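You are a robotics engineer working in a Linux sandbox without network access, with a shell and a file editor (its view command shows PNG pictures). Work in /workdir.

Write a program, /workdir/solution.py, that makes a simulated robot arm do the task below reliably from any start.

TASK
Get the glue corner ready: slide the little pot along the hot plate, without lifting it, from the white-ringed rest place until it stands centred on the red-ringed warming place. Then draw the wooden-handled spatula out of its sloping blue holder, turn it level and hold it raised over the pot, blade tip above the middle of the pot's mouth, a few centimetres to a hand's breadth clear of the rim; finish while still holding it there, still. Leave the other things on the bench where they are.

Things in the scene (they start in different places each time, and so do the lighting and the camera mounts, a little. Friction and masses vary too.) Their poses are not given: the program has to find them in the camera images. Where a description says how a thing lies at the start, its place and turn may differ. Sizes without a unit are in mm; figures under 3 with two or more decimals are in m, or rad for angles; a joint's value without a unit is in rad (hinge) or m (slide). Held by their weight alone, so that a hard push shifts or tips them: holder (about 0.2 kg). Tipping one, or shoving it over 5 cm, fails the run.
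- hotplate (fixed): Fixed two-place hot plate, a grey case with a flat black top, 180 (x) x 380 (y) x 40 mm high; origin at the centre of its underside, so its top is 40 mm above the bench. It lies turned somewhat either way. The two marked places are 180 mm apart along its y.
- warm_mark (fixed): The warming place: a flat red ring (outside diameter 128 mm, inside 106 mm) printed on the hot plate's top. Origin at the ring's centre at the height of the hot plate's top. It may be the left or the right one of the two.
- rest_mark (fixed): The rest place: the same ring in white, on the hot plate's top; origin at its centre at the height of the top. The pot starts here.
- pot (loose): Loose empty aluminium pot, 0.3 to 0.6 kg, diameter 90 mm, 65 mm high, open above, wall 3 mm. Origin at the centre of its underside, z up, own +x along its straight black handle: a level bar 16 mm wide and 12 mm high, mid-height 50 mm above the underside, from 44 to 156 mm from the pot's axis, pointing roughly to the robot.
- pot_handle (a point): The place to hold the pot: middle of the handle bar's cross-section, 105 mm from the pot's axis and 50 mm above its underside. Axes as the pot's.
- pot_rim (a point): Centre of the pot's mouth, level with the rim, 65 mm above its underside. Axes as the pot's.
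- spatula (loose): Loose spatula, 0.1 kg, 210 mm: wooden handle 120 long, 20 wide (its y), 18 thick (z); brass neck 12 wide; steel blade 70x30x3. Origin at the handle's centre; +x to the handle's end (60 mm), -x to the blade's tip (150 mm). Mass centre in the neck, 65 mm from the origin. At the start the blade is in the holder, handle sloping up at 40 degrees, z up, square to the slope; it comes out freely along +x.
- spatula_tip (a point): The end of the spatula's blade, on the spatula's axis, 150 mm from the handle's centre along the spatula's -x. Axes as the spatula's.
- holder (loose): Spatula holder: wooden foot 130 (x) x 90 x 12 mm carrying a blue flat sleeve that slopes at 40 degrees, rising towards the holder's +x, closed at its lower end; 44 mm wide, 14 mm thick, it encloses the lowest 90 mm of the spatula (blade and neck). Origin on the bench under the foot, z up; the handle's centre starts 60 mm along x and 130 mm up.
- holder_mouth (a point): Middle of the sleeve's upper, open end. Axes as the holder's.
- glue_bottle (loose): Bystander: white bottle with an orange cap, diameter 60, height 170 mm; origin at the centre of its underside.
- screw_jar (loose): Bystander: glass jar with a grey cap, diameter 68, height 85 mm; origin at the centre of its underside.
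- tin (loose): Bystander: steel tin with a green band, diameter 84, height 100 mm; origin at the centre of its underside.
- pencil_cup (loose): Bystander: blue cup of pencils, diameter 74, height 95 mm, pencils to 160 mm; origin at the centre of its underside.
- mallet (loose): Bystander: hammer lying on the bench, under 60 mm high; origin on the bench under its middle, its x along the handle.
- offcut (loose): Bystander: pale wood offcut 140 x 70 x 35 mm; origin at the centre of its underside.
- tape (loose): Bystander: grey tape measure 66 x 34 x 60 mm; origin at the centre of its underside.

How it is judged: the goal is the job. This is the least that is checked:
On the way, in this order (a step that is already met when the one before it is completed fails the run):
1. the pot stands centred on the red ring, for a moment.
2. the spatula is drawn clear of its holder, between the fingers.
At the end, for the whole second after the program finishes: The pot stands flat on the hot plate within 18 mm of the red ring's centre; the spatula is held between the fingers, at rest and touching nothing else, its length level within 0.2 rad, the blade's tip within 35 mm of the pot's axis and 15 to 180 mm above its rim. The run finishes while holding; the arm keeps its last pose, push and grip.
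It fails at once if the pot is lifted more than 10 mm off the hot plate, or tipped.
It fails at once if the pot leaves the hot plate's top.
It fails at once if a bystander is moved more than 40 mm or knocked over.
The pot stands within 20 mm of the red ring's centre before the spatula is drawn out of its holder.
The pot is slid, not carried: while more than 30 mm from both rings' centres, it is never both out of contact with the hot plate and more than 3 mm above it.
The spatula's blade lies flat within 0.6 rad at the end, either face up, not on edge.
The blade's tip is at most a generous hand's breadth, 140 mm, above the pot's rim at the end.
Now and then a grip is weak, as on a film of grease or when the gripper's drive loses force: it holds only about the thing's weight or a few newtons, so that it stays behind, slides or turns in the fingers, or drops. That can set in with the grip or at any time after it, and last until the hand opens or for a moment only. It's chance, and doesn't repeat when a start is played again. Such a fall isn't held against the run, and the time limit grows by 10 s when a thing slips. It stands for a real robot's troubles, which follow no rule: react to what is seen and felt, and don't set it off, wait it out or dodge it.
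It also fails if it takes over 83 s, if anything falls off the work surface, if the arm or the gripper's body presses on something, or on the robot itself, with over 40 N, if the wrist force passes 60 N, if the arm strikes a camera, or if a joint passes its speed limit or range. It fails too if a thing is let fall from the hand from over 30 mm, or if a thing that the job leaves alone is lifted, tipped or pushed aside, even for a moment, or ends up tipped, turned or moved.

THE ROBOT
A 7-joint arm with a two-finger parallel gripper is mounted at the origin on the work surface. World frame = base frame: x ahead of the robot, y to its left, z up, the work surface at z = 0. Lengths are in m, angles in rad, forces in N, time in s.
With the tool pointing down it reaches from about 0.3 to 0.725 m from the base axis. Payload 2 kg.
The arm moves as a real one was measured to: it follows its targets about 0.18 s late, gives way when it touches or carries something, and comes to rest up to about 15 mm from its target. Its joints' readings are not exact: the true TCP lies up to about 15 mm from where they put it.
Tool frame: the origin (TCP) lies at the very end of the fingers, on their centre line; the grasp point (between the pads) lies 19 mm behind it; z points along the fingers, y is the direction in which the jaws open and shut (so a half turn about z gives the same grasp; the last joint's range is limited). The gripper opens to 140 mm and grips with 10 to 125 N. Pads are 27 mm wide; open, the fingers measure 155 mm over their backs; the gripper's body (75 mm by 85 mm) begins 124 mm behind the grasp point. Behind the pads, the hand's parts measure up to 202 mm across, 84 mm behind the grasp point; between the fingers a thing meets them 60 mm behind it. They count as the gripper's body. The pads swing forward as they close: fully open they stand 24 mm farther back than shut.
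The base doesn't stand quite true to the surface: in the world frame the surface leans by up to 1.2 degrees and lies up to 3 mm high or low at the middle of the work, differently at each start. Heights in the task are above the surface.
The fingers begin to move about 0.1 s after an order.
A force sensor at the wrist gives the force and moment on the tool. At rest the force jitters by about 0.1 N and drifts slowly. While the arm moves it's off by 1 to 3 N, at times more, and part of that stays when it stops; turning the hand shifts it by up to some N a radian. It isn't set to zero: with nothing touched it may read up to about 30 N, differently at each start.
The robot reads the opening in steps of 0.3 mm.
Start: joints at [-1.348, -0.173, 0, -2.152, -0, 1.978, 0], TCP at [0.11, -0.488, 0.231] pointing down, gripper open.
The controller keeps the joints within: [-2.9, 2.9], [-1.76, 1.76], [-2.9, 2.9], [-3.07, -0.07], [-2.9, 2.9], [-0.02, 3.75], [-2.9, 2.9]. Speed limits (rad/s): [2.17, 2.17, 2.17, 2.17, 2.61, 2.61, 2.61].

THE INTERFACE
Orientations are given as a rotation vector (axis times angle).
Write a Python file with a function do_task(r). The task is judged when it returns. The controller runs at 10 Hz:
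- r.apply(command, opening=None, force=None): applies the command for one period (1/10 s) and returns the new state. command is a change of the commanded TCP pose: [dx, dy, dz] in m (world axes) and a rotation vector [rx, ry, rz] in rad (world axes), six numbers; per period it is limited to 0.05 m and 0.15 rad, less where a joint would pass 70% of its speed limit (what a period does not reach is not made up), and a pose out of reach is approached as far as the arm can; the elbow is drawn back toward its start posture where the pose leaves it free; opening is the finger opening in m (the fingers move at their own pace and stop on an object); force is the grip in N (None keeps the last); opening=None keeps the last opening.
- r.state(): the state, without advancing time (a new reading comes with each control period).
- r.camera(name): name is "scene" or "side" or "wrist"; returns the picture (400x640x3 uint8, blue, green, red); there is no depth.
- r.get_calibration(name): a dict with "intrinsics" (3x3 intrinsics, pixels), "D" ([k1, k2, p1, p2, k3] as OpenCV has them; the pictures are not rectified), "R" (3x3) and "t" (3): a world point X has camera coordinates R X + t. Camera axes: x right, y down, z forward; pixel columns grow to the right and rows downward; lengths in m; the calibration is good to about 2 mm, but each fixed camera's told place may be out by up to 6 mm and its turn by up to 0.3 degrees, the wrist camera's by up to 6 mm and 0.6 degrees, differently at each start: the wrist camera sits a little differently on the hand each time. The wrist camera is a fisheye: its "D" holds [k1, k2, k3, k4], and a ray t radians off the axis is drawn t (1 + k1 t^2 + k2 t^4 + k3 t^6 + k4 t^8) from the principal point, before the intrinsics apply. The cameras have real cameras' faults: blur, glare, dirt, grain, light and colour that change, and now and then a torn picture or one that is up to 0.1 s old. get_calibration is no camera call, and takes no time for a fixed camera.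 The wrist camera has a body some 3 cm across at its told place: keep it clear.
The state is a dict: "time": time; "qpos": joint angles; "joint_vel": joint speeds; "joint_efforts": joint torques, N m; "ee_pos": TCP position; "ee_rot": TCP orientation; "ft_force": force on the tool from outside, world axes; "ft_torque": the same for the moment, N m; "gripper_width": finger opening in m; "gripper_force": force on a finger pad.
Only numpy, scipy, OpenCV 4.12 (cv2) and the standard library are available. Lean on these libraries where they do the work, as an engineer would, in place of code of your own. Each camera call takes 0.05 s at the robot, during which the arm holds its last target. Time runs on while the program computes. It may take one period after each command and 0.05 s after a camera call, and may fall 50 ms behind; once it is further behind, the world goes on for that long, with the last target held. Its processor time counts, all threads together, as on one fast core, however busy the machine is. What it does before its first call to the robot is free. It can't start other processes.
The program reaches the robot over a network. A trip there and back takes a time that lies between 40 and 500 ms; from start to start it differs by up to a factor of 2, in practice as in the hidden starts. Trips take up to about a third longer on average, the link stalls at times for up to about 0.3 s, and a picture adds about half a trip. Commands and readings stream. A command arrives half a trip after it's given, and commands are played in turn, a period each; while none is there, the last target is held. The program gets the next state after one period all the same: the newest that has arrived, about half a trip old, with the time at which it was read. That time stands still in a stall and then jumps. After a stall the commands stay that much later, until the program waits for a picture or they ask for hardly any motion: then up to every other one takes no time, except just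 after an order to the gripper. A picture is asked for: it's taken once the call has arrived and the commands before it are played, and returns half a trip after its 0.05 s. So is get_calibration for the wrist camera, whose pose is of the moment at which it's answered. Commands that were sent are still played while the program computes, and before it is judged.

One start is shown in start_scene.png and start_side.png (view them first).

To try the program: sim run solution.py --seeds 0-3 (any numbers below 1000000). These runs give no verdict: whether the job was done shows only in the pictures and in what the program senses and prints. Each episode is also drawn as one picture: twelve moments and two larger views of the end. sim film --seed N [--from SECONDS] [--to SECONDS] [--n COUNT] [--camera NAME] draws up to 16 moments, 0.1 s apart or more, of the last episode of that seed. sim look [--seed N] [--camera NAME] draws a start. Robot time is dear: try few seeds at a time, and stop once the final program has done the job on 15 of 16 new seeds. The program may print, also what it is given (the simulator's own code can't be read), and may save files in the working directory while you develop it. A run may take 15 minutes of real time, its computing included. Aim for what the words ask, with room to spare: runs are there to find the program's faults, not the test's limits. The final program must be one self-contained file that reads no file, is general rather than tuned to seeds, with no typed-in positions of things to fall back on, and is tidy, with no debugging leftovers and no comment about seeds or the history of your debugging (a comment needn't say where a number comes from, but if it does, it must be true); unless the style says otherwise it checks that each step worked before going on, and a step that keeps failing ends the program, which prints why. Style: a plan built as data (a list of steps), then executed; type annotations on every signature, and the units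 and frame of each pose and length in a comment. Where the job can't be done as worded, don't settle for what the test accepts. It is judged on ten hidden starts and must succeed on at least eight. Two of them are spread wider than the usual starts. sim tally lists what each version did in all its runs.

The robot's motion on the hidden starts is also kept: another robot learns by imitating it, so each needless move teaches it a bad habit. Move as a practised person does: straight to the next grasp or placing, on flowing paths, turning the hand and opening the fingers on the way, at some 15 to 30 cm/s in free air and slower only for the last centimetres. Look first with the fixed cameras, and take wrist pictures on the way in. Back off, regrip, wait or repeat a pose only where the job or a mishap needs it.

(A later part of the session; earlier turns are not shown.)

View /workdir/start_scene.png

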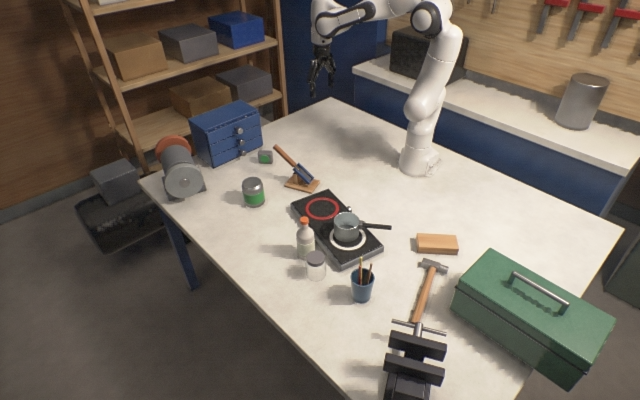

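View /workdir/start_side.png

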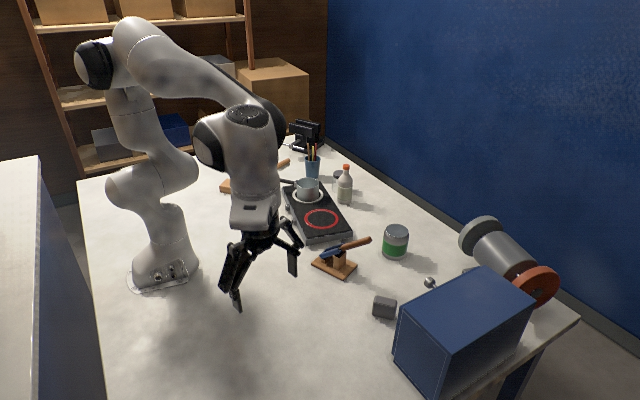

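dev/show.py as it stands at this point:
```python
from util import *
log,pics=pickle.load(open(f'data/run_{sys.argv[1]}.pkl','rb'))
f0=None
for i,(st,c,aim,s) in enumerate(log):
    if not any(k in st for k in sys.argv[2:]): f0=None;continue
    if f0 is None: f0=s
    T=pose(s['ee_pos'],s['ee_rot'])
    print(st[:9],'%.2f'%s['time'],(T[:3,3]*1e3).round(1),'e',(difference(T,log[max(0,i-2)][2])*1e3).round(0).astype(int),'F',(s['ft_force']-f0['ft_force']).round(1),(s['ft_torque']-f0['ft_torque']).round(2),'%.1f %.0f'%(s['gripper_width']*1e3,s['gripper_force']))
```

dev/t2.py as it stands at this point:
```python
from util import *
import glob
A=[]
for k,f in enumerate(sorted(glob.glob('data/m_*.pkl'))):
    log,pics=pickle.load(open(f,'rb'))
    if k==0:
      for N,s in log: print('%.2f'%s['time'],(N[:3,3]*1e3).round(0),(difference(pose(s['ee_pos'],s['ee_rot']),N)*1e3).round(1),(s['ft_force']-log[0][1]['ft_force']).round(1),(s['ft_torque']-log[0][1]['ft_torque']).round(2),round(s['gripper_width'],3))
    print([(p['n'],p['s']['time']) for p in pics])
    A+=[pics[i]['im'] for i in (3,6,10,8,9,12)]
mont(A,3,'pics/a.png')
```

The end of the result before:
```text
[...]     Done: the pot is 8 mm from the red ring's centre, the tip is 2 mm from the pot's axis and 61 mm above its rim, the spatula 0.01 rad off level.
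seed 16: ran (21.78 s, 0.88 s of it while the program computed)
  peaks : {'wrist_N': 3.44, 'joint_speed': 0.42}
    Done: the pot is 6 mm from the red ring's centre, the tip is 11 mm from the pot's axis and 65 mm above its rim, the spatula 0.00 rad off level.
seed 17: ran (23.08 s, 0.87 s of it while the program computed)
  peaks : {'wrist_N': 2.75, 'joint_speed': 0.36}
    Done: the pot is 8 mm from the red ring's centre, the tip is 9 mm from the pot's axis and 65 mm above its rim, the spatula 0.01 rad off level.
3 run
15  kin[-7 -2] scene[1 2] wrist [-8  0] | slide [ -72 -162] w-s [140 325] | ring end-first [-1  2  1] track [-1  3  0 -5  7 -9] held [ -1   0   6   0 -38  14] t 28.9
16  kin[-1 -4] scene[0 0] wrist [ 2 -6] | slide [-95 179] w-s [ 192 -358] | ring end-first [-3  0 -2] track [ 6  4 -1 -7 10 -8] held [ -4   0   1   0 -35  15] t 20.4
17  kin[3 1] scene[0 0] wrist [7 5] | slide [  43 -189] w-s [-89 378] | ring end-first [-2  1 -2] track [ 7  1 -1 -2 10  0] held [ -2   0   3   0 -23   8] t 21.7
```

```bash
cd /workdir; python3 dev/show.py 15 draw | head -13| awk '{printf "%s/%s ",$(NF-1),$NF}'; echo; python3 dev/show.py 13 lay reach_loose | sed -n 25,70p; python3 dev/show.py 15 slide | tail -12; python3 dev/show.py 17 lower; sim film --seed 13 --from 19 --to 31 --n 12 --camera side;  sim film --seed 13 --from 19 --to 31 --n 12 --camera wrist; sim film --seed 15 --from 16 --to 23 --n 8 --camera wrist; python3 -c "
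import cv2,glob,os,numpy as np
f=sorted(glob.glob('pics/part_*'),key=os.path.getmtime)[-3:]
cv2.imwrite('pics/a.png',np.vstack([cv2.resize(i,(1400,int(i.shape[0]*1400/i.shape[1]))) for i in map(cv2.imread,f)]))"
```

View /workdir/pics/a.png

```text
19.2/24 19.9/7 19.9/6 19.9/6 19.9/6 19.9/6 19.9/6 19.9/6 19.9/6 19.9/6 19.9/6 19.6/6 18.2/58 
lay_down 23.28 [319.7 -50.4 106.5] e [-6  9 35  1  6 -8] F [-2.1 -0.4 -0.4] [-0.79  0.02  0.28] 19.9 1
lay_down 23.38 [319.3 -50.3  80.8] e [-6  9 35  2  2 -7] F [ 0.  -0.  -3.2] [-0.68 -0.    0.26] 19.9 1
lay_down 23.48 [319.  -50.1  58.7] e [-6 10 34  3  0 -7] F [ 1.  -1.2 -2.5] [-0.73 -0.    0.25] 19.9 1
lay_down 23.58 [317.9 -50.1  35.8] e [-7 10 24  4  3 -5] F [-1.8  0.4 -1.6] [-0.79 -0.02  0.25] 19.9 0
lay_down 23.68 [316.4 -50.3  20.2] e [-9  9 14  5  8 -2] F [ 0.4  0.  -1.7] [-0.82 -0.04  0.25] 19.9 0
lay_down 23.71 [315.9 -50.3  17.3] e [-9  9 11  4  9 -2] F [ 0.7 -0.3 -1.1] [-0.84 -0.05  0.24] 19.9 0
lay_down 23.71 [315.9 -50.3  17.3] e [-9 11 11  4  9 -2] F [ 0.7 -0.3 -1.1] [-0.84 -0.05  0.24] 19.9 0
lay_down 23.98 [315.6 -51.7   8.8] e [-11  18   3   3   9   5] F [-1.   1.3  0.1] [-0.55  0.06  0.29] 19.9 0
lay_down 24.08 [320.4 -59.7  10.2] e [-7 22  4 -2 -2  0] F [ 1.1  1.5 -1.2] [-0.61  0.04  0.26] 19.9 1
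lay_down 24.18 [326.6 -71.7  11.2] e [ -3  22   5  -6 -14  -8] F [-1.6  0.1  0.6] [-0.69  0.04  0.25] 19.9 1
lay_down 24.28 [331.8 -84.3  11.7] e [  1  21   6  -7 -22 -15] F [-0.1  1.5  0.1] [-0.71  0.04  0.25] 19.9 1
lay_down 24.38 [335.1 -95.9  11.7] e [  3  22   6  -6 -25 -18] F [ 0.7  0.7 -0.3] [-0.72  0.08  0.25] 19.9 1
lay_down 24.48 [ 338.1 -108.6   11.4] e [  5  21   5  -6 -26 -20] F [-1.2  0.3  0.3] [-0.68  0.09  0.25] 19.9 1
lay_down 24.58 [ 340.5 -121.3   10.7] e [  6  17   5  -5 -26 -20] F [-0.6 -1.4 -0.8] [-0.74  0.06  0.26] 19.9 1
lay_down 24.68 [ 341.4 -130.     9.3] e [  7   9   3  -3 -23 -21] F [ 0.2 -0.9  0.3] [-0.78  0.05  0.25] 19.9 1
lay_down 24.78 [ 341.  -133.7    8.1] e [  6   6   2   1 -19 -20] F [-0.4 -0.2  1.4] [-0.44  0.06  0.24] 19.9 1
lay_down 24.88 [ 340.9 -133.9    7.8] e [  6   5   2   5 -16 -17] F [-0.2 -0.2  2.4] [-0.31  0.05  0.22] 19.9 2
lay_down 24.98 [ 340.8 -133.9    7.7] e [  6   5   2   6 -15 -13] F [0.5 0.7 2.7] [-0.25 -0.06  0.16] 19.9 2
lay_down 25.08 [ 340.7 -133.8    7.7] e [  6   5   2   6 -14 -10] F [0.8 0.8 2.9] [-0.2  -0.22  0.06] 19.9 2
lay_down 25.18 [ 340.6 -133.8    7.7] e [  6   5   2   6 -14  -8] F [1.4 0.4 3.3] [-0.14 -0.37 -0.02] 19.9 2
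lay_down 25.28 [ 340.  -134.     7.4] e [  5   5   1   5 -13  -5] F [0.3 0.7 1.5] [-0.52 -0.06  0.17] 36.0 0
lay_down 25.38 [ 338.  -134.5    6.2] e [ 3  5  0  5 -9 -2] F [-0.6  0.1  0.7] [-0.63  0.05  0.26] 59.0 0
reach_loo 25.48 [ 336.  -134.7    4.7] e [ 1  4 -1  6 -5 -1] F [-0.  -0.4  1.1] [-0.64  0.04  0.26] 74.8 0
reach_loo 25.57 [ 335.2 -134.7    4. ] e [ 1  5 -2  7 -3  0] F [-0.3 -0.2  0.4] [-0.65  0.04  0.24] 75.1 0
reach_loo 25.68 [ 334.9 -134.5    3.8] e [-3  0 -2  3  6  3] F [ 0.1 -0.1  0.9] [-0.63  0.04  0.24] 75.1 0
reach_loo 25.77 [ 332.  -135.1    4.3] e [-6  0 -2  4 11  9] F [-8.7 -3.6 17.4] [0.55 3.46 1.96] 63.5 8
reach_loo 31.48 [ 332.2 -166.5  248.4] e [-4  2 -2 11 12 -5] F [0. 0. 0.] [0. 0. 0.] 139.9 0
reach_loo 31.58 [ 332.2 -166.5  248.4] e [-4  1 -2 11 12 -5] F [ 0.1 -0.1 -0.4] [-0.01 -0.01  0.01] 134.1 0
reach_loo 31.68 [ 332.5 -166.7  248.2] e [-4  1 -2 10 11 -7] F [ 0.2 -0.5  0.3] [-0.01  0.    0.  ] 111.5 0
reach_loo 31.78 [ 333.5 -166.1  246.2] e [ -3   2  -3   9   9 -13] F [ 0.2 -0.1 -0.3] [-0.04  0.02  0.02] 84.4 0
reach_loo 31.88 [ 335.5 -163.7  240.1] e [ -2   1  -5   6   6 -17] F [-2.1 -1.2  1.3] [-0.01  0.02  0.03] 59.3 0
reach_loo 31.98 [ 337.8 -160.3  227.4] e [ -3  -1  -9  -1   3 -10] F [-0.6 -0.2  0.6] [0.05 0.02 0.05] 46.0 0
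reach_loo 32.07 [ 339.5 -157.6  211.1] e [-4 -4 -6 -6  2 -1] F [-0.4  0.6 -0.4] [0.11 0.02 0.06] 46.0 0
reach_loo 32.18 [ 340.7 -155.1  181.8] e [ -4  -3 -10 -10   1   0] F [0.5 0.6 1.4] [0.12 0.02 0.06] 46.0 0
reach_loo 32.28 [ 340.9 -153.8  154.4] e [ -5  -3 -11 -11   2   0] F [-0.8  0.4  0.8] [0.1  0.03 0.08] 46.0 0
reach_loo 32.38 [ 340.8 -152.9  127.5] e [ -5  -3 -11  -9   2  -1] F [ 1.3  0.2 -0.9] [0.09 0.02 0.08] 46.0 0
reach_loo 32.48 [ 340.4 -151.9  104.1] e [-6 -3 -9 -7  3 -2] F [ 0.6  0.7 -2.7] [0.08 0.02 0.07] 46.0 0
reach_loo 32.58 [ 340.1 -150.8   86.6] e [-6 -2 -6 -4  5 -3] F [0.6 0.3 0.8] [0.07 0.02 0.08] 46.0 0
reach_loo 32.68 [ 340.4 -149.8   76.4] e [-6 -1 -3 -1  7 -3] F [-0.3  0.9 -0.5] [0.08 0.02 0.07] 46.0 0
reach_loo 32.78 [ 341.5 -149.2   72.7] e [-5  0 -2 -1  8 -3] F [-0.3 -0.2 -0.7] [ 0.04 -0.02  0.08] 46.0 0
reach_loo 32.88 [ 342.6 -148.7   72.4] e [-4  0 -1 -1  6 -3] F [0.  0.2 1. ] [ 0.06 -0.    0.08] 46.0 0
slide_pot 10.14 [392.5  92.1  66.7] e [ -1   1  -4 -14   3  -7] F [ 1.3 -1.  -3.2] [ 0.26 -0.61  0.09] 14.4 42
slide_pot 10.24 [388.7  88.8  66.7] e [ -5  -2  -4 -11   2  -5] F [ 1.9 -0.4 -3.6] [ 0.2  -0.66  0.06] 14.4 42
slide_pot 10.35 [386.6  88.3  66.6] e [-7 -3 -4 -9  1 -2] F [ 2.1  0.  -4.6] [ 0.11 -0.68  0.05] 14.4 42
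slide_pot 10.43 [386.   88.4  66.5] e [-8 -3 -4 -8  1 -1] F [ 2.5  0.1 -4.4] [ 0.04 -0.7   0.04] 14.4 42
slide_pot 10.55 [385.8  88.3  66.5] e [-8 -3 -4 -6  0  0] F [ 2.2  0.3 -3.8] [ 0.03 -0.67  0.05] 14.4 42
slide_pot 10.64 [385.8  88.2  66.6] e [-8 -3 -4 -4  0  1] F [ 2.4  0.1 -3.9] [ 0.05 -0.61  0.04] 14.4 42
slide_pot 10.74 [385.9  88.1  66.6] e [-8 -3 -4 -2  1  2] F [ 2.  -0.3 -3.5] [-0.02 -0.46  0.02] 14.4 42
slide_pot 10.85 [385.9  88.2  66.6] e [-8 -3 -4 -1  1  2] F [ 1.6 -0.3 -2.8] [-0.12 -0.39  0.01] 14.4 42
slide_pot 10.94 [385.9  88.2  66.6] e [-8 -3 -4  0  1  2] F [ 1.2 -0.5 -2.5] [-0.19 -0.3   0.  ] 14.4 42
slide_pot 10.94 [385.9  88.2  66.6] e [-8 -3 -4  0  1  2] F [ 1.2 -0.5 -2.5] [-0.19 -0.3   0.  ] 14.4 42
slide_pot 11.15 [385.9  88.3  66.6] e [-8 -3 -4  1  1  2] F [ 0.7 -0.8 -2. ] [-0.33 -0.15 -0.02] 14.4 42
slide_pot 11.25 [386.   88.4  66.7] e [-8 -3 -4  1  1  1] F [ 0.7 -0.9 -2.1] [-0.36 -0.12 -0.04] 14.4 42
lower_spa 20.64 [587.8 -52.7 197.2] e [ -6  -8   2 -28  10  31] F [0. 0. 0.] [0. 0. 0.] 18.2 58
lower_spa 20.74 [588.1 -52.4 197.5] e [ -6  -8   2 -28  10  30] F [-0.1  0.1 -0.4] [-0.02 -0.   -0.  ] 18.2 58
lower_spa 20.84 [588.6 -51.7 197.3] e [ -6  -7   2 -26  10  28] F [-1.1 -0.3  0.2] [0.02 0.03 0.01] 18.2 58
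lower_spa 20.94 [590.5 -51.6 195.1] e [ -4  -7   1 -24   8  25] F [ 0.3 -0.   0.3] [0.04 0.05 0.  ] 18.2 58
lower_spa 21.04 [593.6 -52.8 189.1] e [  1  -6   2 -21   6  21] F [ 1.5 -0.8  0.9] [ 0.05  0.   -0.  ] 18.2 58
lower_spa 21.14 [595.6 -54.5 179. ] e [  4  -5   2 -18   6  15] F [ 0.8 -2.8  1.4] [-0.01  0.02 -0.01] 18.2 58
lower_spa 21.24 [596.  -55.8 168. ] e [  6  -3   2 -14   9  10] F [-0.6 -0.3 -1.2] [-0.09  0.01 -0.02] 18.2 58
lower_spa 21.35 [595.7 -55.8 160. ] e [ 7 -1  1 -9 13  6] F [-0.3 -0.4 -0.4] [-0.09  0.03 -0.02] 18.2 58
lower_spa 21.44 [595.4 -55.1 157.6] e [ 7  0  0 -7 13  4] F [-0.2 -0.  -0.6] [-0.05  0.08  0.  ] 18.2 58
lower_spa 21.54 [595.8 -54.2 157.3] e [ 7  1  0 -4 12  2] F [-0.1 -0.3 -0.1] [-0.02  0.04 -0.01] 18.2 58
picture: /workdir/pics/part_3_13.png
picture: /workdir/pics/part_4_13.png
picture: /workdir/pics/part_5_15.png
```

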